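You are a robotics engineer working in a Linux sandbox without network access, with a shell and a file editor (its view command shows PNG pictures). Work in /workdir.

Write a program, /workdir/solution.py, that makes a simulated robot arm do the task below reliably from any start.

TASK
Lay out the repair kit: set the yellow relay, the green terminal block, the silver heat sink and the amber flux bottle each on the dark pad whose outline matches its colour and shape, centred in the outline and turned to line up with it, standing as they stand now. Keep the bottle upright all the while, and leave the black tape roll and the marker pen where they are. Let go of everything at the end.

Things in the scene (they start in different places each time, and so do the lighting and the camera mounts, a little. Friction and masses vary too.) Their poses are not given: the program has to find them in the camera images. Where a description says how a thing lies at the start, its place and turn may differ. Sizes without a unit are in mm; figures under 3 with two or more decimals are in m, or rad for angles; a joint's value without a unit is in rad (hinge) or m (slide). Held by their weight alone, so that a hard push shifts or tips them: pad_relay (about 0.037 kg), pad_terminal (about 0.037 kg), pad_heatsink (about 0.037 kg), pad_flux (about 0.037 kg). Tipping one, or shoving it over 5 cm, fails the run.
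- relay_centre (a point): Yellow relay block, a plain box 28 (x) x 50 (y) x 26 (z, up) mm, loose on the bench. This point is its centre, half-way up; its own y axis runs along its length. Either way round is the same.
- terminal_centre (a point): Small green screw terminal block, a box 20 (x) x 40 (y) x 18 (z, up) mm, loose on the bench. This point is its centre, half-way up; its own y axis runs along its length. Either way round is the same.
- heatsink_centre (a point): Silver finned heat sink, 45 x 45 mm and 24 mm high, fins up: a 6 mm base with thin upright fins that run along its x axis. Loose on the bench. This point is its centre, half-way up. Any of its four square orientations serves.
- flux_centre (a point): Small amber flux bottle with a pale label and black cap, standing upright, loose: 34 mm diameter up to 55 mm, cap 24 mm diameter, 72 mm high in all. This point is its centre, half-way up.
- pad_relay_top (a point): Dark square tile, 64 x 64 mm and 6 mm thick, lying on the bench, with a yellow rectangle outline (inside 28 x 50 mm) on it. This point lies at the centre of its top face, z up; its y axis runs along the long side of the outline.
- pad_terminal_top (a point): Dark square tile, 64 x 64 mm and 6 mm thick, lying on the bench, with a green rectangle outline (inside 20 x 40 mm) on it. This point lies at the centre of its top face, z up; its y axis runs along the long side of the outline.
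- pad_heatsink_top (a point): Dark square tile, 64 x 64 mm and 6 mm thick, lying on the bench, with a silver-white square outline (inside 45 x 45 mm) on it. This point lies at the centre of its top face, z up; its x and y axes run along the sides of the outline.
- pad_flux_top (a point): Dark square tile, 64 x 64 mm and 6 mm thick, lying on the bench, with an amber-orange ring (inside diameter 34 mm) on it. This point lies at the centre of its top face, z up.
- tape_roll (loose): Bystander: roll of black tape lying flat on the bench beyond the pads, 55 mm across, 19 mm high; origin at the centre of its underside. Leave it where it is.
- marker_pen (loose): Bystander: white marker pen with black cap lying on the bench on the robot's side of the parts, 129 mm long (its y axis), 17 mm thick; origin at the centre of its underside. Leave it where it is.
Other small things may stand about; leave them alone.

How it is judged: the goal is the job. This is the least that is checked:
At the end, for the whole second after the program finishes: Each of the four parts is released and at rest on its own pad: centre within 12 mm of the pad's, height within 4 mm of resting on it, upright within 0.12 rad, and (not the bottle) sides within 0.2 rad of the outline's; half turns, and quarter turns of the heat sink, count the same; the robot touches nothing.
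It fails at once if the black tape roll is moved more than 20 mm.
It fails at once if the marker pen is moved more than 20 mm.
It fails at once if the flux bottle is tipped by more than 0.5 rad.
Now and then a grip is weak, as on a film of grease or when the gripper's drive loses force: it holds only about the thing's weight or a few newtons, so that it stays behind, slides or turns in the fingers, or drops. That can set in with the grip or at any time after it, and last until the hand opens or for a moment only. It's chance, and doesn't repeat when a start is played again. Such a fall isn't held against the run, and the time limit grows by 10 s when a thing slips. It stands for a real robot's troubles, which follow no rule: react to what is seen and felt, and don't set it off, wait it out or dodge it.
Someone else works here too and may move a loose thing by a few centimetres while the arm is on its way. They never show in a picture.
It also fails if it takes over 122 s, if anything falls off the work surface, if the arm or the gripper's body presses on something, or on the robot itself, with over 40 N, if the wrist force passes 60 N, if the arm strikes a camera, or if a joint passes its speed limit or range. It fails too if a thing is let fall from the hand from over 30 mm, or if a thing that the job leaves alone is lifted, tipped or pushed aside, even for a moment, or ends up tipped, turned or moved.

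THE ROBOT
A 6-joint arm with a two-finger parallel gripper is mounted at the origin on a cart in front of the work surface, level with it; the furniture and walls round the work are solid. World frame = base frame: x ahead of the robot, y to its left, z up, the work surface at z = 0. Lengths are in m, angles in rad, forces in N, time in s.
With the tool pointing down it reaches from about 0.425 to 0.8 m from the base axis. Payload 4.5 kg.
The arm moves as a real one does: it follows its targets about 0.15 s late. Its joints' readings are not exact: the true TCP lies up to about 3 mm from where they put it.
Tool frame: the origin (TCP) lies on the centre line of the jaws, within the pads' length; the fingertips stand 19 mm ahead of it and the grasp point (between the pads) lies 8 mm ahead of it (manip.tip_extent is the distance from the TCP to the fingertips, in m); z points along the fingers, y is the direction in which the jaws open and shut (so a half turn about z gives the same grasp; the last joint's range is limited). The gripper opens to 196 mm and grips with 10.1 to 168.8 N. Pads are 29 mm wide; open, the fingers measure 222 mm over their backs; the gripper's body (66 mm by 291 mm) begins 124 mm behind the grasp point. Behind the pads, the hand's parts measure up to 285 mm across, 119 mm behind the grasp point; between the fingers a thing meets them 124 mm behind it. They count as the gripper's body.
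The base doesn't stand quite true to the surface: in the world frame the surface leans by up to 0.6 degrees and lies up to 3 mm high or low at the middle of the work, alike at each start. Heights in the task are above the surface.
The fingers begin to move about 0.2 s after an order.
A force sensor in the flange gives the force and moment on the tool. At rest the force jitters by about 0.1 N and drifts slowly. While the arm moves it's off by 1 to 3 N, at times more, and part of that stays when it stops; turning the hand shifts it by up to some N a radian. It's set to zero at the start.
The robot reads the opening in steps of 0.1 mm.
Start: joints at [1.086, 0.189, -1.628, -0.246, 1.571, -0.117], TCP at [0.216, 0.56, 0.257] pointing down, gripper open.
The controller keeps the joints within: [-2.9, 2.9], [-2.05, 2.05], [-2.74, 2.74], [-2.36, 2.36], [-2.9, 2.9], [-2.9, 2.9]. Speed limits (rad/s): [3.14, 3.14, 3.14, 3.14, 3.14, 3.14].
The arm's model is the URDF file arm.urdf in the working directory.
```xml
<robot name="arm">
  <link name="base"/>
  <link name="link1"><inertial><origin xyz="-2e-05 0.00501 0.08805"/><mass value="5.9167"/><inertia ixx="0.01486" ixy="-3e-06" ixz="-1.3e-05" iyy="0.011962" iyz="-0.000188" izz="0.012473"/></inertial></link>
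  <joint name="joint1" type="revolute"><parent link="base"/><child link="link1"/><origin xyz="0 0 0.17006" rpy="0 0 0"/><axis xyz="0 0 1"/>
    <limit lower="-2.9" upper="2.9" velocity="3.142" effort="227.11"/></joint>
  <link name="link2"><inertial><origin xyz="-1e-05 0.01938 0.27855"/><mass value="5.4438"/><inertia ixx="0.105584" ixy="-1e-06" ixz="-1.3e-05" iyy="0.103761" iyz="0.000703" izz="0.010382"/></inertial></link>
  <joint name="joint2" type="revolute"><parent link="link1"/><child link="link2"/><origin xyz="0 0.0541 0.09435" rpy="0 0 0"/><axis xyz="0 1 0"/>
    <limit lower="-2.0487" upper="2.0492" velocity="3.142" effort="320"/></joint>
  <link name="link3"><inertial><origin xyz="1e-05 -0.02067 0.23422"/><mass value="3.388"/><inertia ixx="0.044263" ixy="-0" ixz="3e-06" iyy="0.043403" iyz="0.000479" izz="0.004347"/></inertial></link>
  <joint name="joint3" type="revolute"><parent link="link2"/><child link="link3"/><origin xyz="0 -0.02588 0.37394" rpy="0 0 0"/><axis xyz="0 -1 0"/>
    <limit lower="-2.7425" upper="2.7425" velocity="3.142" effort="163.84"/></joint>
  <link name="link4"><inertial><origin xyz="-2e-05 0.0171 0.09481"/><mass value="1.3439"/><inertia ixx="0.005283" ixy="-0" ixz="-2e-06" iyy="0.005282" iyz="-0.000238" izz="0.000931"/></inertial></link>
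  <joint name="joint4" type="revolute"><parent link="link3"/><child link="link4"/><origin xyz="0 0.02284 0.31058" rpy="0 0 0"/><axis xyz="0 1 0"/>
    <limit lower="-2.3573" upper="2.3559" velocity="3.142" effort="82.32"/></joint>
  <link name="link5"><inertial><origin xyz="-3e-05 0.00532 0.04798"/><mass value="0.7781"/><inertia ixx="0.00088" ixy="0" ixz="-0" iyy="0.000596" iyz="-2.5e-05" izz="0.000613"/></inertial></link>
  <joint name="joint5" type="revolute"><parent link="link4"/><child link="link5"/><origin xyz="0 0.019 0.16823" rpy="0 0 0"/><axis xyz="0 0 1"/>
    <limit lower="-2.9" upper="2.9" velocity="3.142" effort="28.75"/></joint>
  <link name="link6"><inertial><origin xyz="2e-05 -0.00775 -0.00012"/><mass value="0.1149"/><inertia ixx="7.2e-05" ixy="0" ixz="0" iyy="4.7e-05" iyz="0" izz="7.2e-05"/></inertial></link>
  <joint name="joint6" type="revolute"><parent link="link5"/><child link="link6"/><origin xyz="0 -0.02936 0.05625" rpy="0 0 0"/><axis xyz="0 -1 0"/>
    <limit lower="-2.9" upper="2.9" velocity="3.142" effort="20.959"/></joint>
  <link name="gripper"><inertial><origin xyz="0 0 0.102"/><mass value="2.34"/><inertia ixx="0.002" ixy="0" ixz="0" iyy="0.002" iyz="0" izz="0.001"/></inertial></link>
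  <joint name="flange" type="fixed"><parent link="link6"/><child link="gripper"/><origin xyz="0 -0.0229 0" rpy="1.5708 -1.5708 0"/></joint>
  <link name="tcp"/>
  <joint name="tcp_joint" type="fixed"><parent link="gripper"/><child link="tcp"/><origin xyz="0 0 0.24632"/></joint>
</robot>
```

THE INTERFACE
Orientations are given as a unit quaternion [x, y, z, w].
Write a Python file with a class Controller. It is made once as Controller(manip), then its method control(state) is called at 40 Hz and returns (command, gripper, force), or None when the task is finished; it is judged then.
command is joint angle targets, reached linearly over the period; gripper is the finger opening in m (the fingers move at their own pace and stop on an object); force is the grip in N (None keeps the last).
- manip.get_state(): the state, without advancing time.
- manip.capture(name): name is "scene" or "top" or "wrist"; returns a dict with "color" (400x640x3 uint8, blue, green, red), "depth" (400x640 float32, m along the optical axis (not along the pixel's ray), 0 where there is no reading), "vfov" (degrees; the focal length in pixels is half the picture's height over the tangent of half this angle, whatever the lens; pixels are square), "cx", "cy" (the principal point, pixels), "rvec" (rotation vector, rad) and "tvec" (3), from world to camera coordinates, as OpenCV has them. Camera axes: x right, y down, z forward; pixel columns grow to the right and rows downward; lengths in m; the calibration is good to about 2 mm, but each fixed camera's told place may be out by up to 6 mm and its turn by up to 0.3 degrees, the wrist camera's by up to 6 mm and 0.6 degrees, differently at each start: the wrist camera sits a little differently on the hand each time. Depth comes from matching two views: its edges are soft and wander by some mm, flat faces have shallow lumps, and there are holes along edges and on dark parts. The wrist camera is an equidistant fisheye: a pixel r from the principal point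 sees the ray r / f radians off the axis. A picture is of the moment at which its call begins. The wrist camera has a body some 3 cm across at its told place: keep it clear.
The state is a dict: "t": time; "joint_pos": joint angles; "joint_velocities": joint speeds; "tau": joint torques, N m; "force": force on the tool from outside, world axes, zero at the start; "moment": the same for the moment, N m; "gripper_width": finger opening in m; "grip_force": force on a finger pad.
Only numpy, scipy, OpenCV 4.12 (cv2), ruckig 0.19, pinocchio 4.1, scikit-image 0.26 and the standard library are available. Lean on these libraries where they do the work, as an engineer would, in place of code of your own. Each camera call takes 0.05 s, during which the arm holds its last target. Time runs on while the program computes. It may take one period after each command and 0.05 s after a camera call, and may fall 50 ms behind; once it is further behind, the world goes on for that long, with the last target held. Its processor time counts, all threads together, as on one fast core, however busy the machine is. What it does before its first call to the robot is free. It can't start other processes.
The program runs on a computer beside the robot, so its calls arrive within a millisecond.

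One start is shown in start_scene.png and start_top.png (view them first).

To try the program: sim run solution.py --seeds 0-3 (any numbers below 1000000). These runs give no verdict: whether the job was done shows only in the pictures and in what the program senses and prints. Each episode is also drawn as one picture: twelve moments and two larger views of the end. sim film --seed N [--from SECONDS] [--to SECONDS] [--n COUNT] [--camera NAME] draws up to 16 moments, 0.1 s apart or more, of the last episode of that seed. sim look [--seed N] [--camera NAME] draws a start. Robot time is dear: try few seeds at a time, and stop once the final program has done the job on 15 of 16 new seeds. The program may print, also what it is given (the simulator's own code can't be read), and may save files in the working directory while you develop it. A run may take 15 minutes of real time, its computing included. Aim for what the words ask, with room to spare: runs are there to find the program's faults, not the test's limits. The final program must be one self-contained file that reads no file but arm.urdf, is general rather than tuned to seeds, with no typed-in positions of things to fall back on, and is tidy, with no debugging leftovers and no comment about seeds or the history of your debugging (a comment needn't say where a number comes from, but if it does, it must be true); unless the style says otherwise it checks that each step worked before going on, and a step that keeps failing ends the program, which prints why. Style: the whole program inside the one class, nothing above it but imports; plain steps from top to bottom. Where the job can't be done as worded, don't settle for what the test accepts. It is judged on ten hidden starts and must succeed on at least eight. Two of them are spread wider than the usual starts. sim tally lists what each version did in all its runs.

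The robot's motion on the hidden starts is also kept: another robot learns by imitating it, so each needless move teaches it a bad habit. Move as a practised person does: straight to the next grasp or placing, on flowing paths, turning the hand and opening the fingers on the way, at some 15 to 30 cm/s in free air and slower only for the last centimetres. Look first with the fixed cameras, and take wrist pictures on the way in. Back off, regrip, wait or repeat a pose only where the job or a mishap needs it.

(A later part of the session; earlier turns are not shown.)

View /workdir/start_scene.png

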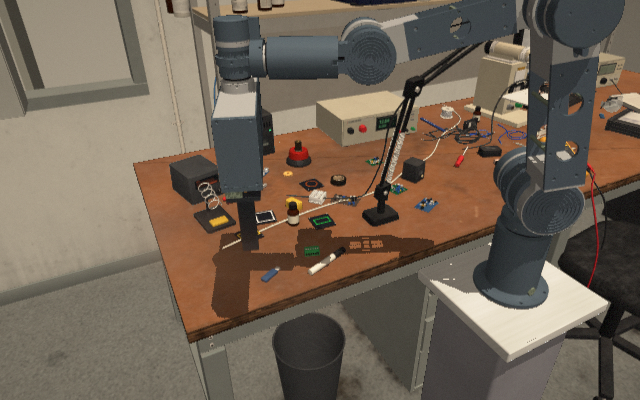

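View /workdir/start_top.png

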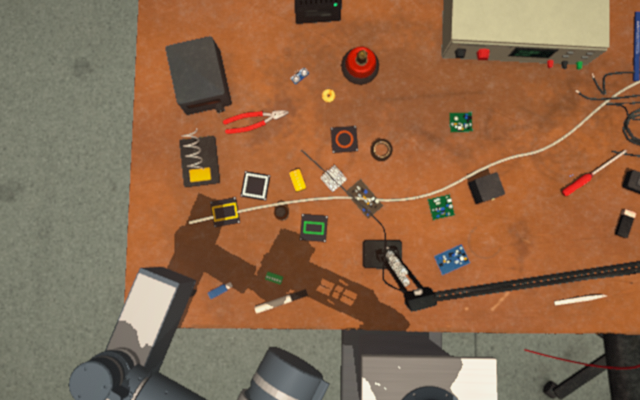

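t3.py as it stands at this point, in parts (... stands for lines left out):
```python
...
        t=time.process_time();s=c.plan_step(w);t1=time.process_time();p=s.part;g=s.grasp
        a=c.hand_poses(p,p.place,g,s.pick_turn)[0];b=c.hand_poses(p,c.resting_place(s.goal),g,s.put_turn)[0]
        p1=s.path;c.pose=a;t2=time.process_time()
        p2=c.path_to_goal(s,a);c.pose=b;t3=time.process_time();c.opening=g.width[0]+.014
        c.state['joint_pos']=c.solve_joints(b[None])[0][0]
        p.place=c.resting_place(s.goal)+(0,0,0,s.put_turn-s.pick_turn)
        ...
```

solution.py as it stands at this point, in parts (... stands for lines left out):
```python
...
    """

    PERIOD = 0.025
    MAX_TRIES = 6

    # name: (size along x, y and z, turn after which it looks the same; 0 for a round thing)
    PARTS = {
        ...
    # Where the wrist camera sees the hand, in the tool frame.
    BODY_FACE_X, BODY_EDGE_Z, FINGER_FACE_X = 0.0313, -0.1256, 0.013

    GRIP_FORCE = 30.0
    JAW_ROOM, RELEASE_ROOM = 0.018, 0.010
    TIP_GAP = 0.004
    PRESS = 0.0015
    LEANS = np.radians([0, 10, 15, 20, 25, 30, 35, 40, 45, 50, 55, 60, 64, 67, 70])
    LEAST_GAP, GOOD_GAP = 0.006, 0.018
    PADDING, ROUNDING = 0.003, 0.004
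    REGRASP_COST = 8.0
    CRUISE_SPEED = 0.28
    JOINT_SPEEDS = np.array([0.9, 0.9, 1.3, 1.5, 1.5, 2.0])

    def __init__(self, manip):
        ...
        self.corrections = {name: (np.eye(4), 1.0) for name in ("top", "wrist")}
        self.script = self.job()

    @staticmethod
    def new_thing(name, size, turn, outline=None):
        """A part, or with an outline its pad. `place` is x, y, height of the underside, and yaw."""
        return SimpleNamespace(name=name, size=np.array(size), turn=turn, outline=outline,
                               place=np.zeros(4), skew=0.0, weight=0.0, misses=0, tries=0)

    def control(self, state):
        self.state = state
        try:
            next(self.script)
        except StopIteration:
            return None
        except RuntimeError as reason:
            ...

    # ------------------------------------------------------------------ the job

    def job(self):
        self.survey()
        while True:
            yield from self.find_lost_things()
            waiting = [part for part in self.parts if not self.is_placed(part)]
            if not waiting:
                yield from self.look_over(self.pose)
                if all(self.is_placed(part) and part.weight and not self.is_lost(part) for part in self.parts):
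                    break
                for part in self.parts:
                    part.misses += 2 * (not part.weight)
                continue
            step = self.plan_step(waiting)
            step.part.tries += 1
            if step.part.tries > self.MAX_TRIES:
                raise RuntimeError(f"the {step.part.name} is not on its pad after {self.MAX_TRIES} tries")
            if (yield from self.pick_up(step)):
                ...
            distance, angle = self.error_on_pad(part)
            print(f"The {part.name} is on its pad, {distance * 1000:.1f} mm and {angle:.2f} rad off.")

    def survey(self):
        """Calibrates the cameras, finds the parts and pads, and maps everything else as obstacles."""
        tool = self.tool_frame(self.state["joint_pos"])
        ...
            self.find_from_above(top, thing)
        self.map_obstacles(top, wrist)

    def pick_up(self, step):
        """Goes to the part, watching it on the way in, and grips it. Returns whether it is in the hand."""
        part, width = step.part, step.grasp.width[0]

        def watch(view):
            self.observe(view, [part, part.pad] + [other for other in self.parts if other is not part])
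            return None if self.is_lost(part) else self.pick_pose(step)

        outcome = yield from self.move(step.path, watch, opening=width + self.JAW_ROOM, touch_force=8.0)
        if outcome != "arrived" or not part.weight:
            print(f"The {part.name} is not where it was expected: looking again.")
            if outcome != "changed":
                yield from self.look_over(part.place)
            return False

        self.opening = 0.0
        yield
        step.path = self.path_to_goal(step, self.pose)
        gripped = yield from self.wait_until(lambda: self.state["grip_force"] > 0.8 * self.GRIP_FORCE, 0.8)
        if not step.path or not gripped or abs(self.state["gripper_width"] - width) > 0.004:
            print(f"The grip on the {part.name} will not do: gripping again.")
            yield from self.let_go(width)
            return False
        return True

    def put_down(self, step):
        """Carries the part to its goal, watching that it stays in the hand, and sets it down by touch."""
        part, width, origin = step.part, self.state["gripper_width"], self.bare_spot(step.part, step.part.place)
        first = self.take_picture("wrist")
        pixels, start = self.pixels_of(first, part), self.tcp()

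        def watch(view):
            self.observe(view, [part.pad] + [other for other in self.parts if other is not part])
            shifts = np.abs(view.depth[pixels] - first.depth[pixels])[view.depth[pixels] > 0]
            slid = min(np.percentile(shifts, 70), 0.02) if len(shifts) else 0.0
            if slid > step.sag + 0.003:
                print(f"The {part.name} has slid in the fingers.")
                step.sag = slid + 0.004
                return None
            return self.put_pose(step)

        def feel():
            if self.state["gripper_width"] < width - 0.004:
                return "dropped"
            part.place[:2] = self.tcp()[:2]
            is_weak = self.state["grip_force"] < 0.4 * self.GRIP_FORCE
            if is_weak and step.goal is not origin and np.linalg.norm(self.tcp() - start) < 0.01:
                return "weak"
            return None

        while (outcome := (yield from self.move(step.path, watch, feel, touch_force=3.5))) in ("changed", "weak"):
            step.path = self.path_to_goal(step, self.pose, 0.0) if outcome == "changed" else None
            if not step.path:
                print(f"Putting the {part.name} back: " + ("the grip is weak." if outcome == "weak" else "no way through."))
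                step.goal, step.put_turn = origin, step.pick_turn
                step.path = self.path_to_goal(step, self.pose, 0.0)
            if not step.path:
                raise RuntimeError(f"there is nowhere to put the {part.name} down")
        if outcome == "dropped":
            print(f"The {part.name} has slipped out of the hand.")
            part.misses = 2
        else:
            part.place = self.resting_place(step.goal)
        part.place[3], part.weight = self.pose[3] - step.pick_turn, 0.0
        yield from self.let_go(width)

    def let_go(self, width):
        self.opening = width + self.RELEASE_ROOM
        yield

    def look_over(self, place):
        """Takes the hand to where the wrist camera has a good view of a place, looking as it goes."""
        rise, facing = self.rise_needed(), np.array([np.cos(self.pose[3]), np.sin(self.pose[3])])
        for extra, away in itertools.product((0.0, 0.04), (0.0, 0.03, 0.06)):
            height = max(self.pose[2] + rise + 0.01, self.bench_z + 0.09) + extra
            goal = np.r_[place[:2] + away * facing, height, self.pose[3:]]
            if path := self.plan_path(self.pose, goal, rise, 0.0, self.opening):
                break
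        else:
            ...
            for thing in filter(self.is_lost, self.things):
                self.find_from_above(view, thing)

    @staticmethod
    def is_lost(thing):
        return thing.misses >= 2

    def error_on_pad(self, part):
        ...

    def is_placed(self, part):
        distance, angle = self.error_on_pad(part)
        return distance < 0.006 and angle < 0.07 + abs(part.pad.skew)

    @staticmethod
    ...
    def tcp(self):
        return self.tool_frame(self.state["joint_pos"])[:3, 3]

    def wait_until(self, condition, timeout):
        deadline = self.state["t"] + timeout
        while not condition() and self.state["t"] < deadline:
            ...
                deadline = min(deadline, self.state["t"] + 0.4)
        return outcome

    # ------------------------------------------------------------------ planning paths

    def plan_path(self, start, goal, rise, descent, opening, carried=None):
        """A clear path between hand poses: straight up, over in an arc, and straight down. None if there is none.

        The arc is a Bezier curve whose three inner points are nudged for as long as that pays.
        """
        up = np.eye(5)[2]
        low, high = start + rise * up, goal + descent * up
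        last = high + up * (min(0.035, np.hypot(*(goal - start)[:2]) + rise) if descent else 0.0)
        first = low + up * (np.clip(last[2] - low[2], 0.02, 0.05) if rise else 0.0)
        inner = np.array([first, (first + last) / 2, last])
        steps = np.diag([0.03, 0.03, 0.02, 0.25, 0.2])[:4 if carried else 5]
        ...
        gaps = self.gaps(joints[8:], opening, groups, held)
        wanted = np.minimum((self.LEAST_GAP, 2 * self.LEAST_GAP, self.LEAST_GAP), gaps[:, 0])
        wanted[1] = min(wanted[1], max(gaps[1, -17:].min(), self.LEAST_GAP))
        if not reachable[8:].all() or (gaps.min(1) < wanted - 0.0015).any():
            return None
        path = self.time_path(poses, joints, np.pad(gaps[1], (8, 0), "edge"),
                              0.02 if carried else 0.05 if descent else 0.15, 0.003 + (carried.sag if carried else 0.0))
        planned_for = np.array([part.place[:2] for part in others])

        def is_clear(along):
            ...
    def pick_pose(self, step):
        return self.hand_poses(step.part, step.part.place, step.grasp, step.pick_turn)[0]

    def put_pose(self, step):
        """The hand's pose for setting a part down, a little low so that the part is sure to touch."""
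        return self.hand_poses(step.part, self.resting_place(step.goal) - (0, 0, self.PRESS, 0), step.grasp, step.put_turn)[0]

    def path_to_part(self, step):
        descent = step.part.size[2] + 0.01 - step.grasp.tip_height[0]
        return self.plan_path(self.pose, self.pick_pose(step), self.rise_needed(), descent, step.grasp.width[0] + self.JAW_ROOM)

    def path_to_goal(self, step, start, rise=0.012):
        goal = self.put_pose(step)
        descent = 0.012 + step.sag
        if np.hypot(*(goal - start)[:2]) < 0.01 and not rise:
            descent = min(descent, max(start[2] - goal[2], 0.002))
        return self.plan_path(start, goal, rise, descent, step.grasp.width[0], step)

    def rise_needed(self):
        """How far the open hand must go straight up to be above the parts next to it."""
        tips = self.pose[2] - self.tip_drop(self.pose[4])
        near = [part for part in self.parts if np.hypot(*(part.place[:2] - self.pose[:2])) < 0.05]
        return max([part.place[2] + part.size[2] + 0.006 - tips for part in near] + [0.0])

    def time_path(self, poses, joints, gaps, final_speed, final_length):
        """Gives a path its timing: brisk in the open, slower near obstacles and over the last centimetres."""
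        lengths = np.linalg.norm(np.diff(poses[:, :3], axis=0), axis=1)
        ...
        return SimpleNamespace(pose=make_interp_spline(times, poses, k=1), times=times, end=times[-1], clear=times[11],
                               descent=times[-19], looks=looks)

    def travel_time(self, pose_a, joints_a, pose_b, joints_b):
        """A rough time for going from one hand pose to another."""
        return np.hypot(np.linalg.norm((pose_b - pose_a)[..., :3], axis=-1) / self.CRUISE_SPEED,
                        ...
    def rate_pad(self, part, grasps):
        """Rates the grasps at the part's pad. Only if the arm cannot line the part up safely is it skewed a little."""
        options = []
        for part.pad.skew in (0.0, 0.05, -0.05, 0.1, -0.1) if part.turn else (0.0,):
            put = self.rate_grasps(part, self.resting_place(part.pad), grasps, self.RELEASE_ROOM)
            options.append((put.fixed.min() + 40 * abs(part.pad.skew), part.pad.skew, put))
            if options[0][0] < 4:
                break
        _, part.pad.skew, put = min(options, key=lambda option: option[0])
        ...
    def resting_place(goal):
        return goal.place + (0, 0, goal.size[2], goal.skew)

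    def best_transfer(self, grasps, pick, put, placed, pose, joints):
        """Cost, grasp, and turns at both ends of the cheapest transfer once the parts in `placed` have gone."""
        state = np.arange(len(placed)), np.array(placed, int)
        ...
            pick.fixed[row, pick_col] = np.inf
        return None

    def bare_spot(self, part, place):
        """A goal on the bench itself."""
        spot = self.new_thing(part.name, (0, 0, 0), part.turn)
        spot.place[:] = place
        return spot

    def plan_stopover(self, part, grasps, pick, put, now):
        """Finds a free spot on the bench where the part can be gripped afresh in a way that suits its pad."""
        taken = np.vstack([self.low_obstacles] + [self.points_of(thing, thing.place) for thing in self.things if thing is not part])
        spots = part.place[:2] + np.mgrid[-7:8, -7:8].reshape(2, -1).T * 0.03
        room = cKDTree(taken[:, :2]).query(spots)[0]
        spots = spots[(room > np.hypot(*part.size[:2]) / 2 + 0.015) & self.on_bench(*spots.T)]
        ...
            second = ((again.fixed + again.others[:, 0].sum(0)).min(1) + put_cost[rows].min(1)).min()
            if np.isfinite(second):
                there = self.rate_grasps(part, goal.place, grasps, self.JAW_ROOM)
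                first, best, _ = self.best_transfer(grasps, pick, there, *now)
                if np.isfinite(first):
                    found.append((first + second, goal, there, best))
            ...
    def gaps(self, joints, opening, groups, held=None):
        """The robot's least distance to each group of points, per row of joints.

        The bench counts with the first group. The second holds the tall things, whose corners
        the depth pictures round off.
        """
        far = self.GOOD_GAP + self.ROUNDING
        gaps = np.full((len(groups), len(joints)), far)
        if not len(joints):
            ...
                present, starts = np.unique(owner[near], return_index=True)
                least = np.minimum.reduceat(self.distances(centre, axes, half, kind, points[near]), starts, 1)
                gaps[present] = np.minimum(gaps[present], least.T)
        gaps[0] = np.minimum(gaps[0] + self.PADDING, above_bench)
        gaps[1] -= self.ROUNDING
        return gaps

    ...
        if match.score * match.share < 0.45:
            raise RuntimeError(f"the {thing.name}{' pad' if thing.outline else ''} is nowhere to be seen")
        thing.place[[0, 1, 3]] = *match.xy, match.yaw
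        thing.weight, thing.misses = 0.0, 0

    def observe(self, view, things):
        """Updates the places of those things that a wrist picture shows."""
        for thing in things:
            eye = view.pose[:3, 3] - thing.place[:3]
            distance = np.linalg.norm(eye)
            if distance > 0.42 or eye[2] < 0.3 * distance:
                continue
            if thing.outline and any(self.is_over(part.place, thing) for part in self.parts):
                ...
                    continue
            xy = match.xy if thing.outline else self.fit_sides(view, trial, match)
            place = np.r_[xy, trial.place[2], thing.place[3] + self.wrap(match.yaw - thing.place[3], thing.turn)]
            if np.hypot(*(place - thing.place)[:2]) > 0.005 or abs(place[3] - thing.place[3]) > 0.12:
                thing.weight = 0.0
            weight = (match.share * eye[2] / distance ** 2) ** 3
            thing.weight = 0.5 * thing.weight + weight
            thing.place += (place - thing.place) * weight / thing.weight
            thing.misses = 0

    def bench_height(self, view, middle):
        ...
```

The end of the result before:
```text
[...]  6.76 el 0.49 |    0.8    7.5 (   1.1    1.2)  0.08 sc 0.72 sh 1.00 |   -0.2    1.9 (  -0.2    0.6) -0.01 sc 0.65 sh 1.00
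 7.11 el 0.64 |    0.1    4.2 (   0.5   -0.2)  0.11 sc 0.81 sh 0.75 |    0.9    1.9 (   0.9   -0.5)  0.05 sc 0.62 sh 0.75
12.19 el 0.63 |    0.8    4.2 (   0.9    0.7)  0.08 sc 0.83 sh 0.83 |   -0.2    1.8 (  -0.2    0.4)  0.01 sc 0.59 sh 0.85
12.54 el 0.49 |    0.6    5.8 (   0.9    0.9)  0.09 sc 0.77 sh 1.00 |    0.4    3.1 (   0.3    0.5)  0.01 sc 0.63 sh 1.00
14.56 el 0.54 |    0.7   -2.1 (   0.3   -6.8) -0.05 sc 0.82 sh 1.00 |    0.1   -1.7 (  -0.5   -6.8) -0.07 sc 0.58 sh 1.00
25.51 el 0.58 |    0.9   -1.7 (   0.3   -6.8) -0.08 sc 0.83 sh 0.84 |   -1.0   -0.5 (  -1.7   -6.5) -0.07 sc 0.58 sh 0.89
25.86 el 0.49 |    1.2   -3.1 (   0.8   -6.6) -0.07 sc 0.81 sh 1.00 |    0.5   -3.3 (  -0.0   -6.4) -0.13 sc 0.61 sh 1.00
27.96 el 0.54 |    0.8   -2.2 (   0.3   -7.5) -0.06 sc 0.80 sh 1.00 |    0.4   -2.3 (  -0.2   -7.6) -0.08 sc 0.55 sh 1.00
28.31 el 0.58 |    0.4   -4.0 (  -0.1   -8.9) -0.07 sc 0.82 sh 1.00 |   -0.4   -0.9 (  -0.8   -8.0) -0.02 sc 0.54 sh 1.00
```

```bash
cd /workdir && cat > ed1.py <<'E'
s=open('solution.py').read()
def rep(a,b,n=1):
    global s
    assert s.count(a)==n,(s.count(a),a)
    s=s.replace(a,b)
def between(a,b,new):
    global s
    i=s.index(a);j=s.index(b,i);s=s[:i]+new+s[j:]

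rep('''    GRIP_FORCE = 30.0
    JAW_ROOM, RELEASE_ROOM = 0.018, 0.010
    TIP_GAP = 0.004
    PRESS = 0.0015
    LEANS = np.radians([0, 10, 15, 20, 25, 30, 35, 40, 45, 50, 55, 60, 64, 67, 70])
    LEAST_GAP, GOOD_GAP = 0.006, 0.018
    PADDING, ROUNDING = 0.003, 0.004
    REGRASP_COST = 8.0
    CRUISE_SPEED = 0.28
''','''    GRIP_FORCE = 22.0
    TOUCH_FORCE, BUMP_FORCE = 3.5, 8.0
    JAW_ROOM, RELEASE_ROOM = 0.018, 0.010  # how much wider than a part the jaws open
    TIP_GAP = 0.004  # between the fingertips and what a part stands on
    PRESS = 0.0015  # how far below its resting place a part is aimed, so that it is sure to touch
    LEANS = np.radians([0, 10, 15, 20, 25, 30, 35, 40, 45, 50, 55, 60, 64, 67, 70])
    LEAST_GAP, GOOD_GAP = 0.006, 0.018  # clearances to obstacles
    LOW_SWELL, TALL_SHRINK = 0.003, 0.004  # the map makes low things too big, and rounds off tall ones
    REGRASP_COST = 8.0  # plans are compared by costs in seconds
    CRUISE_SPEED, ACCELERATION = 0.28, 1.2
''')
rep("self.GOOD_GAP + self.ROUNDING","self.GOOD_GAP + self.TALL_SHRINK")
rep("gaps[0] + self.PADDING","gaps[0] + self.LOW_SWELL")
rep("gaps[1] -= self.ROUNDING","gaps[1] -= self.TALL_SHRINK")
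rep('''        The bench counts with the first group. The second holds the tall things, whose corners
        the depth pictures round off.
''','''        The first group is the low obstacles, and the bench counts with it. The second is the tall ones.
''')
between('''        """A part, or with an outline its pad.''','    def control(','''        """A part, or with an outline its pad.

        `place` is x, y, height of the underside, and yaw; `weight` is how firmly that is believed.
        `is_seen` tells whether the wrist camera has confirmed it, `misses` how often it has failed to.
        """
        return SimpleNamespace(name=name, size=np.array(size), turn=turn, outline=outline, place=np.zeros(4),
                               skew=0.0, weight=0.0, is_seen=False, misses=0, tries=0)

''')
between('    def job(self):','    def survey(','''    def job(self):
        self.survey()
        while waiting := [part for part in self.parts if not self.is_placed(part)]:
            step = self.plan_step(waiting)
            step.part.tries += 1
            if step.part.tries > self.MAX_TRIES:
                raise RuntimeError(f"the {step.part.name} is not on its pad after {self.MAX_TRIES} tries")
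            if (yield from self.pick_up(step)):
                yield from self.put_down(step)
            if all(map(self.is_placed, self.parts)):
                yield from self.check_work()
            yield from self.find_lost_things()
        self.report()

''')
between('    def pick_up(self, step):','    def let_go(','''    def pick_up(self, step):
        """Goes to the part, watching it on the way in, and grips it. Returns whether it is in the hand."""
        part, width = step.part, step.grasp.width[0]

        def watch(view):
            self.observe(view, self.to_watch(step) + [part])
            return None if self.is_lost(part) else self.pick_pose(step)

        outcome = yield from self.move(step.path, watch, opening=width + self.JAW_ROOM)
        if outcome != "arrived" or not part.is_seen:
            print(f"The {part.name} is not where it was expected: looking again.")
            if outcome != "changed":
                yield from self.look_over(part.place)
            return False

        self.opening = 0.0
        yield
        step.path = self.path_to_goal(step, self.pose, self.LIFT, slack=0.003)
        is_firm = yield from self.wait_until(lambda: self.state["grip_force"] > 0.8 * self.GRIP_FORCE, 0.8)
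        if not step.path or not is_firm or abs(self.state["gripper_width"] / width - 1) > 0.06:
            print(f"The grip on the {part.name} will not do: gripping again.")
            part.is_seen = False
            yield from self.let_go(width)
            return False
        return True

    def put_down(self, step):
        """Carries the part to its goal, watching that it stays in the hand, and sets it down by touch."""
        part, width, start = step.part, self.state["gripper_width"], self.tcp()
        origin, first = self.bare_spot(part, part.place), self.take_picture("wrist")
        pixels = self.pixels_of(first, part)

        def watch(view):
            self.observe(view, self.to_watch(step))
            shifts = np.abs(view.depth[pixels] - first.depth[pixels])[view.depth[pixels] > 0]
            slid = min(np.percentile(shifts, 70), 0.02) if len(shifts) else 0.0
            if slid > step.sag + 0.003:
                print(f"The {part.name} has slid in the fingers.")
                step.sag = slid + 0.004
                return None
            return self.put_pose(step)

        def feel():
            if self.state["gripper_width"] < width - 0.004:
                return "dropped"
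            part.place[:2] = self.tcp()[:2]
            is_weak = self.state["grip_force"] < 0.4 * self.GRIP_FORCE
            if is_weak and step.goal is not origin and np.linalg.norm(self.tcp() - start) < 0.01:
                return "weak"
            return None

        while (outcome := (yield from self.move(step.path, watch, feel))) in ("changed", "weak"):
            step.path = self.path_to_goal(step, self.pose, 0.0, slack=0.003) if outcome == "changed" else None
            if outcome == "weak":
                print(f"The grip on the {part.name} is weak.")
                step.sag = self.pose[2] - start[2]
            if not step.path:
                print(f"Putting the {part.name} back.")
                step.goal, step.put_turn = origin, step.pick_turn
                step.path = self.path_to_goal(step, self.pose, 0.0, slack=0.003)
            if not step.path:
                raise RuntimeError(f"there is nowhere to put the {part.name} down")
            yield from self.wait_until(self.is_still, 0.3)

        if outcome == "dropped":
            print(f"The {part.name} has slipped out of the hand.")
            part.misses = self.MAX_MISSES
        else:
            part.place = self.resting_place(step.goal)
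        part.place[3] = self.pose[3] - step.pick_turn
        part.weight, part.is_seen = self.PLACED_WEIGHT, step.goal is origin and outcome != "dropped"
        yield from self.let_go(width)

''')
rep('''    def look_over(self, place):
        """Takes the hand to where the wrist camera has a good view of a place, looking as it goes."""
        rise, facing = self.rise_needed(), np.array([np.cos(self.pose[3]), np.sin(self.pose[3])])
        for extra, away in itertools.product((0.0, 0.04), (0.0, 0.03, 0.06)):
            height = max(self.pose[2] + rise + 0.01, self.bench_z + 0.09) + extra
            goal = np.r_[place[:2] + away * facing, height, self.pose[3:]]
''','''    def check_work(self):
        """Lifts the hand clear and looks at the parts. One that has not been seen on its pad counts as lost."""
        yield from self.look_over(self.pose)
        for part in self.parts:
            if not part.is_seen:
                part.misses = self.MAX_MISSES

    def look_over(self, place):
        """Takes the hand to where the wrist camera has a good view of a place, and looks."""
        rise, facing = self.rise_needed(), np.array([np.cos(self.pose[3]), np.sin(self.pose[3])])
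        height = max(self.pose[2] + rise + 0.01, self.bench_z + 0.09, self.bench_z + 0.16 - 0.1 * np.cos(self.pose[4]))
        for extra, away in itertools.product((0.0, 0.04, -0.02), (0.0, 0.03, 0.06)):
            goal = np.r_[place[:2] + away * facing, height + extra, self.pose[3:]]
''')
between('''        def watch(view):
            self.observe(view, self.things)''','    @staticmethod\n    def is_lost','''        yield from self.move(path)
        yield from self.wait_until(lambda: abs(self.tcp()[2] - goal[2]) < 0.005, 0.3)
        self.observe(self.take_picture("wrist"), self.things)

    def find_lost_things(self):
        """Looks for whatever is not where it should be: with the wrist camera, then from above."""
        for thing in filter(self.is_lost, self.things):
            yield from self.look_over(thing.place)
        if any(map(self.is_lost, self.things)):
            path = self.plan_path(self.pose, self.home, self.rise_needed(), 0.0, self.opening)
            if not path:
                raise RuntimeError("the arm cannot get out of the top camera's way")
            yield from self.move(path)
            yield from self.wait_until(self.is_still, 1.0)
            view = self.take_picture("top")
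            for thing in filter(self.is_lost, self.things):
                self.find_from_above(view, thing)

    def report(self):
        for part in self.parts:
            distance, angle = self.error_on_pad(part)
            print(f"The {part.name} is on its pad, {distance * 1000:.1f} mm and {angle:.2f} rad off.")
            if part.pad.skew:
                print(f"It is {abs(part.pad.skew)} rad askew on purpose: the arm had no room to line it up.")

    def to_watch(self, step):
        """The things to keep an eye on while moving a part."""
        pads = [part.pad for part in self.parts if part is step.part or not part.pad.is_seen]
        return pads + [part for part in self.parts if part is not step.part]

''')
rep('''    @staticmethod
    def is_lost(thing):
        return thing.misses >= 2
''','''    def is_lost(self, thing):
        return thing.misses >= self.MAX_MISSES
''')
rep("angle < 0.07 + abs(part.pad.skew)","angle < 0.12 + abs(part.pad.skew) / 2")
rep("    MAX_TRIES = 6\n","    MAX_TRIES, MAX_MISSES = 6, 2\n    PLACED_WEIGHT = 20.0  # a part just set down is believed to be there as firmly as after a fair picture\n")
rep("    PRESS = 0.0015 ","    LIFT = 0.012  # how far a part goes straight up or down\n    PRESS = 0.0015 ")

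between('    def wait_until(','    # ------------------------------------------------------------------ planning paths','''    def is_still(self):
        return np.abs(self.state["joint_velocities"]).max() < 0.04

    def wait_until(self, condition, timeout):
        deadline = self.state["t"] + timeout
        while not condition() and self.state["t"] < deadline:
            yield
        return condition()

    def move(self, path, watch=None, feel=None, opening=None):
        """Follows a path, setting the jaws to `opening` once the hand has risen.

        `watch` is shown wrist pictures on the way, and the path's end is bent to the pose that it returns.
        `feel` is given while a part is carried, and names any trouble with the grip.
        Returns "arrived", or why it stopped short: "touched", the scene has "changed", or that trouble.
        """
        if self.opening:
            yield from self.wait_until(lambda: self.state["gripper_width"] > self.opening - 0.005, 0.8)
        # The generator's axes are the time along the path, and the bend in x, y, z and yaw.
        generator, given, result = Ruckig(5, self.PERIOD), InputParameter(5), OutputParameter(5)
        given.synchronization = Synchronization.No
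        given.current_position, given.target_position = [0.0] * 5, [path.end, 0, 0, 0, 0]
        given.max_velocity = [1.0, 0.05, 0.05, 0.03, 0.5]
        given.max_acceleration = [5.0, 0.4, 0.4, 0.3, 4.0]
        given.max_jerk = [50.0, 4.0, 4.0, 3.0, 40.0]
        looks, looked = path.looks if watch else [], False
        outcome, along, deadline = "arrived", 0.0, np.inf
        heights, forces = [self.tcp()[2]], []
        while self.state["t"] < deadline:
            # A picture holds the target for two periods: one is made up before it and one after.
            look = bool(looks) and along >= looks[0] and outcome == "arrived"
            for _ in range(2 if look or looked else 1):
                status = generator.update(given, result)
                result.pass_to_input(given)
            along, *bend = result.new_position
            self.pose, looked = path.pose(min(along, path.end)) + (*bend, 0.0), look
            if opening is not None and along >= path.clear:
                self.opening = opening
            yield

            heights.append(self.tcp()[2])
            forces.append(self.state["force"][2])
            if along > path.descent and heights[-1] < heights[-2] + 0.0002:
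                is_landing = feel and heights[-1] - path.pose(path.end)[2] < path.creep + 0.003
                if forces[-1] - np.median(forces[-14:][:10]) > (self.TOUCH_FORCE if is_landing else self.BUMP_FORCE):
                    self.pose[2] = heights[-1]
                    return "touched"

            trouble = feel() if feel else None
            if look and not trouble:
                looks = [time for time in looks if time > along]
                goal = watch(self.take_picture("wrist"))
                bend = None if goal is None else (goal - path.pose(path.end))[:4]
                if goal is None or np.linalg.norm(bend[:3]) > 0.012 or abs(bend[3]) > 0.25 or not path.is_clear(along):
                    trouble = "changed"
                elif along >= path.clear:
                    given.target_position, status = [path.end, *bend], Result.Working
            if trouble and outcome not in (trouble, "dropped"):
                outcome, status = trouble, Result.Working
                given.control_interface = ControlInterface.Velocity
                given.max_acceleration = np.multiply(given.max_acceleration, 1.5)
                given.max_jerk = np.multiply(given.max_jerk, 2.0)
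            if status == Result.Finished:
                if not feel or outcome != "arrived" or heights[-1] - self.pose[2] < 0.0008:
                    break
                deadline = min(deadline, self.state["t"] + 0.4)
        return outcome

''')
rep('''    def plan_path(self, start, goal, rise, descent, opening, carried=None):
        """A clear path between hand poses: straight up, over in an arc, and straight down. None if there is none.

        The arc is a Bezier curve whose three inner points are nudged for as long as that pays.
        """
        up = np.eye(5)[2]
        low, high = start + rise * up, goal + descent * up
        last = high + up * (min(0.035, np.hypot(*(goal - start)[:2]) + rise) if descent else 0.0)
''','''    def plan_path(self, start, goal, rise, descent, opening, carried=None, slack=0.0015):
        """A clear path between hand poses: straight up, over in an arc, and straight down. None if there is none.

        The arc is a Bezier curve whose three inner points are nudged for as long as that pays.
        `carried` is the step whose part is in the hand, and `slack` is how far a clearance may fall short.
        """
        up, distance = np.eye(5)[2], np.hypot(*(goal - start)[:2])
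        if distance < 0.01 and not rise:
            descent = min(descent, max(start[2] - goal[2], 0.001))
        low, high = start + rise * up, goal + descent * up
        last = high + up * (min(0.035, distance + rise) if descent else 0.0)
''')
rep("(gaps.min(1) < wanted - 0.0015)","(gaps.min(1) < wanted - slack)")
rep('''        path = self.time_path(poses, joints, np.pad(gaps[1], (8, 0), "edge"),
                              0.02 if carried else 0.05 if descent else 0.15, 0.003 + (carried.sag if carried else 0.0))
''','''        final_speed, creep = (0.02, 0.003 + carried.sag) if carried else (0.05 if descent else 0.15, 0.003)
        path = self.time_path(poses, joints, np.pad(gaps[1], (8, 0), "edge"), final_speed, creep)
        path.descent = path.times[-19] if descent else np.inf
''')
between('    def put_pose(self','    def rise_needed(','''    def put_pose(self, step):
        place = self.resting_place(step.goal) - (0, 0, self.PRESS, 0)
        return self.hand_poses(step.part, place, step.grasp, step.put_turn)[0]

    def path_to_part(self, step):
        goal = self.pick_pose(step)
        is_around_part = step.part.is_seen and (np.abs(goal - self.pose) < (0.003, 0.003, 0.05, 0.05, 0.01)).all()
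        rise = 0.0 if is_around_part else self.rise_needed()
        descent = step.part.size[2] + 0.01 - step.grasp.tip_height[0]
        return self.plan_path(self.pose, goal, rise, descent, step.grasp.width[0] + self.JAW_ROOM)

    def path_to_goal(self, step, start, rise, slack):
        return self.plan_path(start, self.put_pose(step), rise, self.LIFT + step.sag, step.grasp.width[0], step, slack)

''')
between('    def time_path(','    def travel_time(','''    def time_path(self, poses, joints, gaps, final_speed, creep):
        """Gives a path its timing: brisk in the open, slower in bends and near obstacles, creeping at the end."""
        steps = np.diff(poses[:, :3], axis=0)
        lengths = np.linalg.norm(steps, axis=1) + 1e-9
        done = np.cumsum(lengths) - lengths / 2
        left = lengths.sum() - done
        swerve = np.linalg.norm(np.gradient(steps / lengths[:, None], axis=0), axis=1) + 1e-9
        speed = np.minimum.reduce([
            np.full(len(done), self.CRUISE_SPEED), 0.1 + 4 * done, 0.04 + 12 * gaps[1:],
            np.maximum(np.sqrt(self.ACCELERATION * lengths / swerve), 0.03),
            final_speed + 4.5 * np.maximum(left - creep, 0)])
        speed = np.sqrt((speed ** 2 + 2 * self.ACCELERATION * np.abs(done - done[:, None])).min(1))
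        turning = (np.abs(np.diff(joints, axis=0)) / self.JOINT_SPEEDS).max(1)
        turning = gaussian_filter1d(maximum_filter1d(turning, 3), 1.5) * (turning > 0)
        times = np.r_[0, np.cumsum(np.maximum(lengths / speed, turning) + 1e-6)]
        last_look = np.interp(-0.015, -left, times[1:])
        return SimpleNamespace(pose=make_interp_spline(times, poses, k=1), times=times, end=times[-1], clear=times[11],
                               creep=creep, looks=list(np.arange(last_look, 0.1, -0.33)[::-1]))

''')
rep('''        for part.pad.skew in (0.0, 0.05, -0.05, 0.1, -0.1) if part.turn else (0.0,):
            put = self.rate_grasps(part, self.resting_place(part.pad), grasps, self.RELEASE_ROOM)
            options.append((put.fixed.min() + 40 * abs(part.pad.skew), part.pad.skew, put))
''','''        for skew in (0.0, 0.05, -0.05, 0.1, -0.1) if part.turn else (0.0,):
            put = self.rate_grasps(part, part.pad.place + (0, 0, part.pad.size[2], skew), grasps, self.RELEASE_ROOM)
            options.append((put.fixed.min() + 40 * abs(skew), skew, put))
''')
between('    def best_transfer(','    def bare_spot(','''    def transfers(self, grasps, pick, put):
        """Every way of taking a part from one rated place to another, with the cost of its grasp and carry."""
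        carry = self.travel_time(pick.poses[:, :, None], pick.joints[:, :, None], put.poses[:, None], put.joints[:, None])
        return SimpleNamespace(grasps=grasps, pick=pick, put=put, costs=grasps.cost[:, None, None] + carry)

    def best_transfer(self, ways, placed, pose, joints):
        """The cheapest of the ways once the parts in `placed` have gone, setting out from a pose.

        Returns its cost, its grasp and two turns, and the cost if the two ends did not have to share a grasp.
        """
        pick, put, spots = ways.pick, ways.put, (np.arange(len(placed)), np.array(placed, int))
        pick_cost = pick.fixed + pick.others[spots].sum(0) + self.travel_time(pose, joints, pick.poses, pick.joints)
        put_cost = put.fixed + put.others[spots].sum(0)
        total = ways.costs + pick_cost[:, :, None] + put_cost[:, None]
        best = np.unravel_index(total.argmin(), total.shape)
        return total[best], best, pick_cost.min() + put_cost.min()

    def plan_step(self, waiting):
        """Finds the best order for the parts still waiting, and returns the first transfer of it."""
        options = {}
        for part in waiting:
            grasps = self.grasps(part)
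            pick = self.rate_grasps(part, part.place, grasps, self.JAW_ROOM)
            options[part.name] = self.transfers(grasps, pick, self.rate_pad(part, grasps))
        plans = []
        for order in itertools.permutations(waiting):
            pose, joints, placed, total = self.pose, self.state["joint_pos"], [False] * len(self.parts), 0.0
            for count, part in enumerate(order):
                ways = options[part.name]
                cost, (row, _, col), apart = self.best_transfer(ways, placed, pose, joints)
                if np.isfinite(cost):
                    pose, joints = ways.put.poses[row, col], ways.put.joints[row, col]
                total += min(cost, apart + self.REGRASP_COST, 1000.0 - 100 * count)
                placed[list(self.PARTS).index(part.name)] = True
            plans.append((total, order[0]))
        for part in {part.name: part for _, part in sorted(plans, key=lambda plan: plan[0])}.values():
            if step := self.plan_transfer(part, options[part.name]):
                return step
        raise RuntimeError("the arm cannot move the " + " or the ".join(options) + " without hitting something")

    def plan_transfer(self, part, ways):
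        """The cheapest transfer of a part for which there are clear paths: to its pad, or else to a stopover."""
        now = [False] * len(self.parts), self.pose, self.state["joint_pos"]
        for _ in range(8):
            cost, best, apart = self.best_transfer(ways, *now)
            if not np.isfinite(apart):
                return None
            goal, put = part.pad, ways.put
            if cost > apart + self.REGRASP_COST:
                goal, put, best = self.plan_stopover(part, ways, now)
                if not goal:
                    return None
            row, pick_col, put_col = best
            step = SimpleNamespace(part=part, goal=goal, grasp=self.subset(ways.grasps, [row]), sag=0.0,
                                   pick_turn=ways.pick.turns[row, pick_col], put_turn=put.turns[row, put_col])
            step.path = self.path_to_part(step)
            if step.path and self.path_to_goal(step, self.pick_pose(step), self.LIFT, slack=0.001):
                return step
            ways.pick.fixed[row, pick_col] = np.inf
        return None

''')
rep('''    def plan_stopover(self, part, grasps, pick, put, now):
        """Finds a free spot on the bench where the part can be gripped afresh in a way that suits its pad."""
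        taken = np.vstack([self.low_obstacles] + [self.points_of(thing, thing.place) for thing in self.things if thing is not part])
''','''    def plan_stopover(self, part, ways, now):
        """Finds a free spot on the bench where the part can be gripped afresh in a way that suits its pad."""
        grasps, pick, put = ways.grasps, ways.pick, ways.put
        things = [self.points_of(thing, thing.place) for thing in self.things if thing is not part]
        taken = np.vstack([self.low_obstacles] + things)
''')
rep("self.best_transfer(grasps, pick, there, *now)","self.best_transfer(self.transfers(grasps, pick, there), *now)")
rep("        thing.weight, thing.misses = 0.0, 0\n","        thing.weight, thing.is_seen, thing.misses = 0.0, False, 0\n")
rep("eye[2] < 0.3 * distance","eye[2] - thing.size[2] < 0.25 * distance")
rep("np.hypot(*(place - thing.place)[:2]) > 0.005 or abs(place[3] - thing.place[3]) > 0.12","np.hypot(*(place - thing.place)[:2]) > 0.006 or abs(place[3] - thing.place[3]) > 0.18")
rep("            thing.misses = 0\n","            thing.is_seen, thing.misses = True, 0\n")
open('solution.py','w').write(s)
E
python3 ed1.py && sed -i 's/p2=c.path_to_goal(s,a)/p2=c.path_to_goal(s,a,c.LIFT,.003)/' t3.py && export OMP_NUM_THREADS=1 OPENBLAS_NUM_THREADS=1 && python3 t3.py | cut -c1-260
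```

```text
[ 0.6052  0.8275 -1.1775  0.1749  1.2015 -0.4775] (array([[ 0.6052,  0.8275, -1.1775,  0.1749,  1.2015, -0.4775]]), array([ True])) 0.35110731399999995 3936
0 17s heat L50 w45 y136>96 1.6+2.2s c22 [218] | bott L35 w34 y59>74 1.7+1.3s c19 [185] | rela L25 w28 y49>101 1.6+1.4s c20 [80] | term L0 w20 y92>94 1.1+1.1s c18 [49]
1 17s heat L10 w45 y95>90 1.6+1.8s c17 [214] | term L20 w20 y112>87 1.6+1.3s c15 [241] | rela L40 w50 y96>12 1.1+1.9s c16 [145] | bott L55 w34 y29>74 1.4+1.9s c16 [110]
2 18s term L14 w20 y14>77 1.6+2.0s c14 [198] | bott L10 w34 y105>135 2.0+1.8s c14 [1457] | rela L25 w28 y43>77 1.6+1.4s c13 [89] | heat L40 w45 y76>79 1.1+1.4s c13 [47]
3 16s bott L10 w34 y60>59 1.5+1.3s c56 [158] | term L29 w20 y82>80 1.5+1.3s c23 [124] | heat L40 w45 y119>90 1.2+1.8s c21 [69] | rela L10 w28 y113>92 1.2+1.2s c15 [57]
4 17s term L29 w20 y0>80 1.7+1.3s c17 [184] | bott L35 w34 y59>105 1.4+1.8s c18 [160] | rela L20 w50 y103>167 1.3+1.5s c16 [116] | heat L55 w45 y151>89 1.2+2.1s c25 [79]
5 18s heat L59 w45 y152>88 2.1+2.2s c39 [163] | rela L14 w28 y77>80 1.4+1.5s c25 [128] | term L14 w20 y63>80 1.0+1.2s c64 [121] | bott L25 w34 y74>90 1.5+1.9s c22 [93]
6 21s heat L40 w45 y43>100 1.7+2.2s c13 [237] | bott L14 w34 y90>135 1.7+1.5s c13 [184] | rela L29 w28 y123>86 1.4+1.6s c15 [92] | term* L35 w20 y128>113 1.2+1.2s c16 [269] | term L14 w20 y113>85 0.8+1.3s c20 [47]
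7 18s heat L0 w45 y60>78 1.7+1.9s c15 [267] | term L67o w20 y120>87 1.8+2.1s c16 [512] | bott L45 w34 y59>90 1.6+1.2s c16 [138] | rela L20 w28 y93>90 1.6+1.7s c35 [62]
8 19s rela L10 w28 y142>97 1.9+1.2s c35 [169] | heat L64 w45 y95>83 1.7+2.4s c16 [199] | bott L50 w34 y59>119 1.9+2.0s c16 [132] | term L35 w20 y25>86 1.9+1.2s c19 [59]
9 23s rela L10 w28 y95>97 1.8+1.4s c24 [168] | heat* L20 w45 y62>77 1.4+1.1s c17 [238] | heat L59 w45 y77>77 1.5+1.6s c15 [182] | bott L50 w34 y45>90 2.0+1.7s c15 [151] | term L20 w20 y123>102 2.3+1.9s c16 [124]
10 17s heat L0 w45 y61>85 1.6+1.3s c15 [165] | term L29 w40 y76>9 1.3+1.3s c15 [140] | rela L25 w28 y52>80 1.3+1.3s c16 [115] | bott L35 w34 y74>105 1.8+2.1s c11 [102]
11 17s rela L29 w28 y33>77 1.8+1.5s c30 [182] | bott L50 w34 y90>104 1.3+1.7s c17 [157] | heat L20 w45 y105>89 1.8+1.3s c17 [56] | term L0 w20 y151>77 1.4+1.4s c34 [49]
12 17s term L0 w40 y21>-11 1.8+1.9s c16 [233] | rela L35 w28 y114>80 1.6+1.5s c28 [184] | heat L25 w45 y53>0 1.1+1.6s c8 [187] | bott L20 w34 y29>59 1.5+1.2s c9 [92]
13 18s term L0 w20 y18>87 1.6+1.5s c17 [251] | bott L25 w34 y59>44 1.5+2.2s c15 [242] | heat L25 w45 y69>83 1.7+1.7s c10 [165] | rela L40 w28 y36>102 1.5+1.7s c20 [45]
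14 17s rela L10 w28 y77>100 1.7+1.7s c30 [210] | heat L0 w45 y72>77 1.2+1.2s c20 [185] | bott L67 w34 y119>104 1.7+1.9s c15 [159] | term L35 w20 y120>100 1.7+1.3s c15 [71]
15 17s bott L0 w34 y44>45 1.8+1.2s c39 [161] | term L20 w40 y68>9 1.6+1.8s c10 [115] | heat L25 w45 y39>1 1.3+1.4s c11 [67] | rela L20 w28 y133>80 1.8+1.7s c12 [41]
16 19s term L55 w20 y147>99 1.7+2.2s c20 [207] | heat L35 w45 y43>5 1.5+1.5s c20 [179] | rela L20 w50 y65>-4 1.5+1.8s c8 [190] | bott L35 w34 y60>90 1.7+1.8s c8 [147]
17 21s term L35 w20 y151>93 1.7+2.1s c13 [261] | bott L29 w34 y75>105 1.3+1.4s c14 [221] | rela* L40 w50 y96>24 1.6+1.3s c12 [327] | heat L25 w45 y22>3 1.2+1.3s c12 [93] | rela L64 w28 y114>85 1.7+1.9s c17 [155]
18 23s heat L29 w45 y107>96 2.1+1.7s c22 [199] | bott L29 w34 y74>120 1.5+1.6s c16 [158] | rela L10 w28 y162>77 1.4+1.6s c30 [72] | term* L0 w20 y-1>-58 1.3+1.1s c58 [171] | term L64 w20 y121>92 2.2+2.5s c14 [166]
19 18s rela L20 w50 y75>-13 1.9+1.8s c11 [252] | term L14 w20 y128>91 1.7+1.5s c22 [167] | bott L0 w34 y89>74 1.3+1.5s c14 [103] | heat L29 w45 y61>88 1.8+1.6s c10 [58]
20 18s term L14 w20 y169>104 1.6+1.9s c18 [202] | heat L29 w45 y110>83 1.3+1.5s c14 [177] | bott L25 w34 y74>119 1.6+1.5s c15 [143] | rela L59 w28 y130>90 1.8+1.8s c16 [68]
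21 19s term L64 w20 y129>78 1.8+2.1s c11 [245] | rela L45 w28 y30>77 1.6+1.5s c11 [203] | heat L20 w45 y136>184 1.9+1.6s c11 [161] | bott L0 w34 y195>179 1.9+1.7s c10 [109]
22 17s term L0 w20 y121>99 1.6+1.4s c37 [177] | rela L29 w50 y118>4 1.9+2.1s c35 [189] | heat L20 w45 y57>77 1.3+1.5s c35 [172] | bott L25 w34 y59>45 1.4+1.4s c15 [135]
23 21s bott L10 w34 y74>105 1.8+1.7s c18 [203] | rela L40 w50 y49>-11 1.8+1.3s c9 [118] | heat* L35 w45 y-1>85 1.2+1.3s c10 [323] | heat L20 w45 y85>85 0.9+1.6s c23 [107] | term L40 w20 y41>82 1.3+2.2s c16 [74]
24 19s rela L59o w28 y81>90 1.6+2.5s c17 [506] | term L14 w40 y113>168 2.1+1.7s c15 [440] | heat L14 w45 y180>87 1.1+1.6s c22 [152] | bott L20 w34 y44>29 1.5+1.5s c15 [112]
25 17s heat L35 w45 y21>101 1.8+2.1s c25 [270] | rela L20 w28 y25>86 1.4+1.3s c25 [185] | term L50 w20 y104>98 1.1+1.8s c9 [194] | bott L20 w34 y75>74 1.5+1.5s c9 [159]
26 18s term L35 w20 y81>80 2.1+1.8s c20 [578] | rela L50 w28 y96>95 1.2+1.7s c68 [168] | heat L35 w45 y18>85 1.4+1.3s c12 [144] | bott L55 w34 y74>90 1.5+2.0s c16 [120]
27 17s term L0 w20 y40>81 1.6+1.2s c65 [159] | bott L10 w34 y90>104 1.3+1.3s c49 [138] | heat L29 w45 y90>81 1.7+1.8s c18 [96] | rela L50 w28 y145>85 1.6+2.0s c16 [59]
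28 18s bott L20 w34 y75>29 2.0+2.2s c16 [264] | rela L45 w28 y3>76 1.7+1.5s c12 [142] | term L14 w20 y148>102 2.0+1.6s c11 [158] | heat L10 w45 y109>98 1.2+1.3s c23 [42]
29 17s heat L10 w45 y69>93 1.6+1.6s c19 [200] | rela L29 w28 y128>84 1.2+1.4s c19 [178] | term L35 w40 y41>-2 1.1+2.2s c5 [261] | bott L59 w34 y74>90 1.6+2.0s c15 [141]
30 21s term L0 w20 y32>79 1.7+1.2s c16 [193] | heat L14 w45 y90>94 1.6+1.3s c15 [216] | rela* L29 w28 y34>93 1.4+1.1s c33 [257] | rela L64o w28 y93>93 1.3+2.1s c10 [242] | bott L40 w34 y74>89 1.9+1.5s c9 [167]
31 22s term L10 w20 y74>79 1.8+1.7s c17 [194] | rela* L25 w50 y59>27 1.5+1.6s c18 [1090] | rela L10 w28 y117>88 1.3+1.5s c28 [153] | bott L40 w34 y104>105 1.5+1.8s c14 [125] | heat L35 w45 y122>103 1.4+2.0s c14 [61]
shift [-0.0004 -0.0018] truth [ 5.3812  8.3247  8.8553  8.9473  9.3676  9.3676  9.4092  9.5226  9.5582 10.1931] truth-perceived -1.4781242845392053 [-7.725  -5.8811 -5.463  -5.2107 -4.849  -4.5588 -4.5    -4.3918]
```

View /workdir/start_top.png

```bash
cd /workdir && python3 mkdev.py && rm -f runs/* && sim run dev.py --seeds 5,9,10,11 2>&1 | tail -90
```

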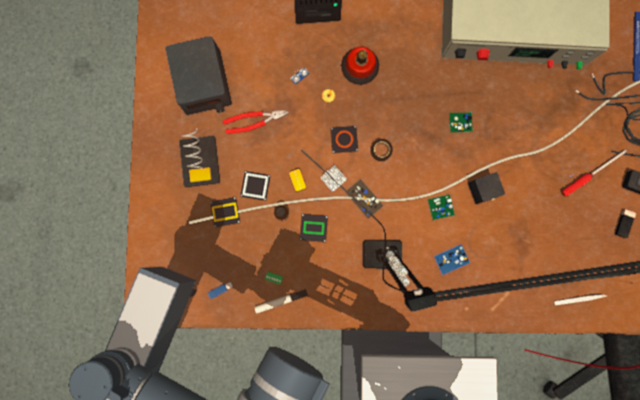

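```text
       18.07 touched slip 0.0
       19.17 arrived slip 0.0
    The relay is on its pad, 1.5 mm and 0.01 rad off.
    The terminal is on its pad, 2.0 mm and 0.02 rad off.
    The heat sink is on its pad, 0.6 mm and 0.03 rad off.
    The bottle is on its pad, 1.0 mm and 0.00 rad off.
seed 9: ran (30.7 s, 1.82 s of it while the program computed)
  peaks (forces smoothed over 0.04 s; joint_speed as a share of its limit): {'wrist_N': 12.44, 'joint_speed': 0.54}; upsets: ['relay was moved 22 mm at 1.7 s']
  printed:
    LOG 34072
    0.0 plan relay lean 10 w 28 0.403 0.364 0.094 0.525 0.472 0.135
       2.29 changed slip 0.0
    The relay is not where it was expected: looking again.
    2.3 plan heat sink STOPOVER lean 20 w 45 0.491 0.314 1.090 0.521 0.284 1.358
       3.92 arrived slip 0.0
       5.60 touched slip 0.0
    5.6 plan heat sink lean 59 w 45 0.521 0.284 1.358 0.662 0.154 1.358
       7.72 arrived slip 0.0
       8.90 dropped slip 0.0
    The heat sink has slipped out of the hand.
       10.15 arrived slip 0.0
    10.2 plan heat sink lean 55 w 45 0.539 0.272 1.394 0.664 0.153 1.344
       11.46 arrived slip 0.0
       13.56 touched slip 0.0
    13.6 plan bottle lean 50 w 34 0.416 0.288 0.000 0.665 0.277 0.000
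       16.12 arrived slip 0.0
       18.59 touched slip 0.0
    18.6 plan terminal lean 10 w 20 0.383 0.232 0.556 0.582 0.405 0.205
       21.30 arrived slip 0.0
       24.07 touched slip 0.0
    24.1 plan relay lean 10 w 28 0.387 0.354 0.067 0.529 0.472 0.129
       26.15 arrived slip 0.0
       28.32 touched slip 0.0
       29.30 arrived slip 0.0
    The relay is on its pad, 0.4 mm and 0.00 rad off.
    The terminal is on its pad, 0.7 mm and 0.02 rad off.
    The heat sink is on its pad, 0.7 mm and 0.05 rad off.
    The bottle is on its pad, 0.8 mm and 0.00 rad off.
seed 10: ran (22.95 s, 0.95 s of it while the program computed)
  peaks (forces smoothed over 0.04 s; joint_speed as a share of its limit): {'wrist_N': 7.57, 'joint_speed': 0.56}
  printed:
    LOG 84387
    0.0 plan heat sink lean 0 w 45 0.397 0.432 1.080 0.510 0.396 -0.079
       2.52 arrived slip 0.0
       4.47 touched slip 0.0
    4.5 plan terminal lean 29 w 40 0.442 0.254 1.337 0.544 0.243 0.155
       6.34 arrived slip 0.0
       7.17 dropped slip 0.0
    The terminal has slipped out of the hand.
       8.29 arrived slip 0.0
    8.3 plan terminal lean 29 w 40 0.443 0.255 1.340 0.545 0.243 0.163
       9.41 arrived slip 0.0
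       11.36 touched slip 0.0
    11.4 plan relay lean 25 w 28 0.433 0.329 2.479 0.561 0.321 2.959
       13.19 arrived slip 0.0
       15.22 touched slip 0.0
    15.2 plan bottle lean 40 w 34 0.338 0.351 0.000 0.650 0.234 0.000
       17.55 arrived slip 0.0
       20.45 touched slip 0.0
       21.55 arrived slip 0.0
    The relay is on its pad, 1.4 mm and 0.03 rad off.
    The terminal is on its pad, 0.7 mm and 0.01 rad off.
    The heat sink is on its pad, 1.7 mm and 0.00 rad off.
    The bottle is on its pad, 0.4 mm and 0.00 rad off.
seed 11: ran (19.9 s, 0.68 s of it while the program computed)
  peaks (forces smoothed over 0.04 s; joint_speed as a share of its limit): {'wrist_N': 6.31, 'joint_speed': 0.7}
  printed:
    LOG 66398
    0.0 plan relay lean 29 w 28 0.352 0.313 2.156 0.523 0.269 2.919
       2.76 arrived slip 0.0
       4.88 touched slip 0.0
    4.9 plan bottle lean 50 w 34 0.427 0.232 0.000 0.640 0.180 0.000
       6.80 arrived slip 0.0
       9.15 touched slip 0.0
    9.2 plan heat sink lean 20 w 45 0.436 0.317 0.272 0.534 0.389 -0.012
       11.57 arrived slip 0.0
       13.55 touched slip 0.0
    13.6 plan terminal lean 0 w 20 0.366 0.423 1.054 0.480 0.459 2.944
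       15.53 arrived slip 0.0
       17.52 touched slip 0.0
       18.50 arrived slip 0.0
    The relay is on its pad, 1.1 mm and 0.02 rad off.
    The terminal is on its pad, 0.9 mm and 0.00 rad off.
    The heat sink is on its pad, 1.2 mm and 0.06 rad off.
    The bottle is on its pad, 0.7 mm and 0.00 rad off.
seed 5 drawn, picture: /workdir/pics/film_54_5.png
seed 9 drawn, picture: /workdir/pics/film_54_9.png
seed 10 drawn, picture: /workdir/pics/film_54_10.png
seed 11 drawn, picture: /workdir/pics/film_54_11.png
4 run
```

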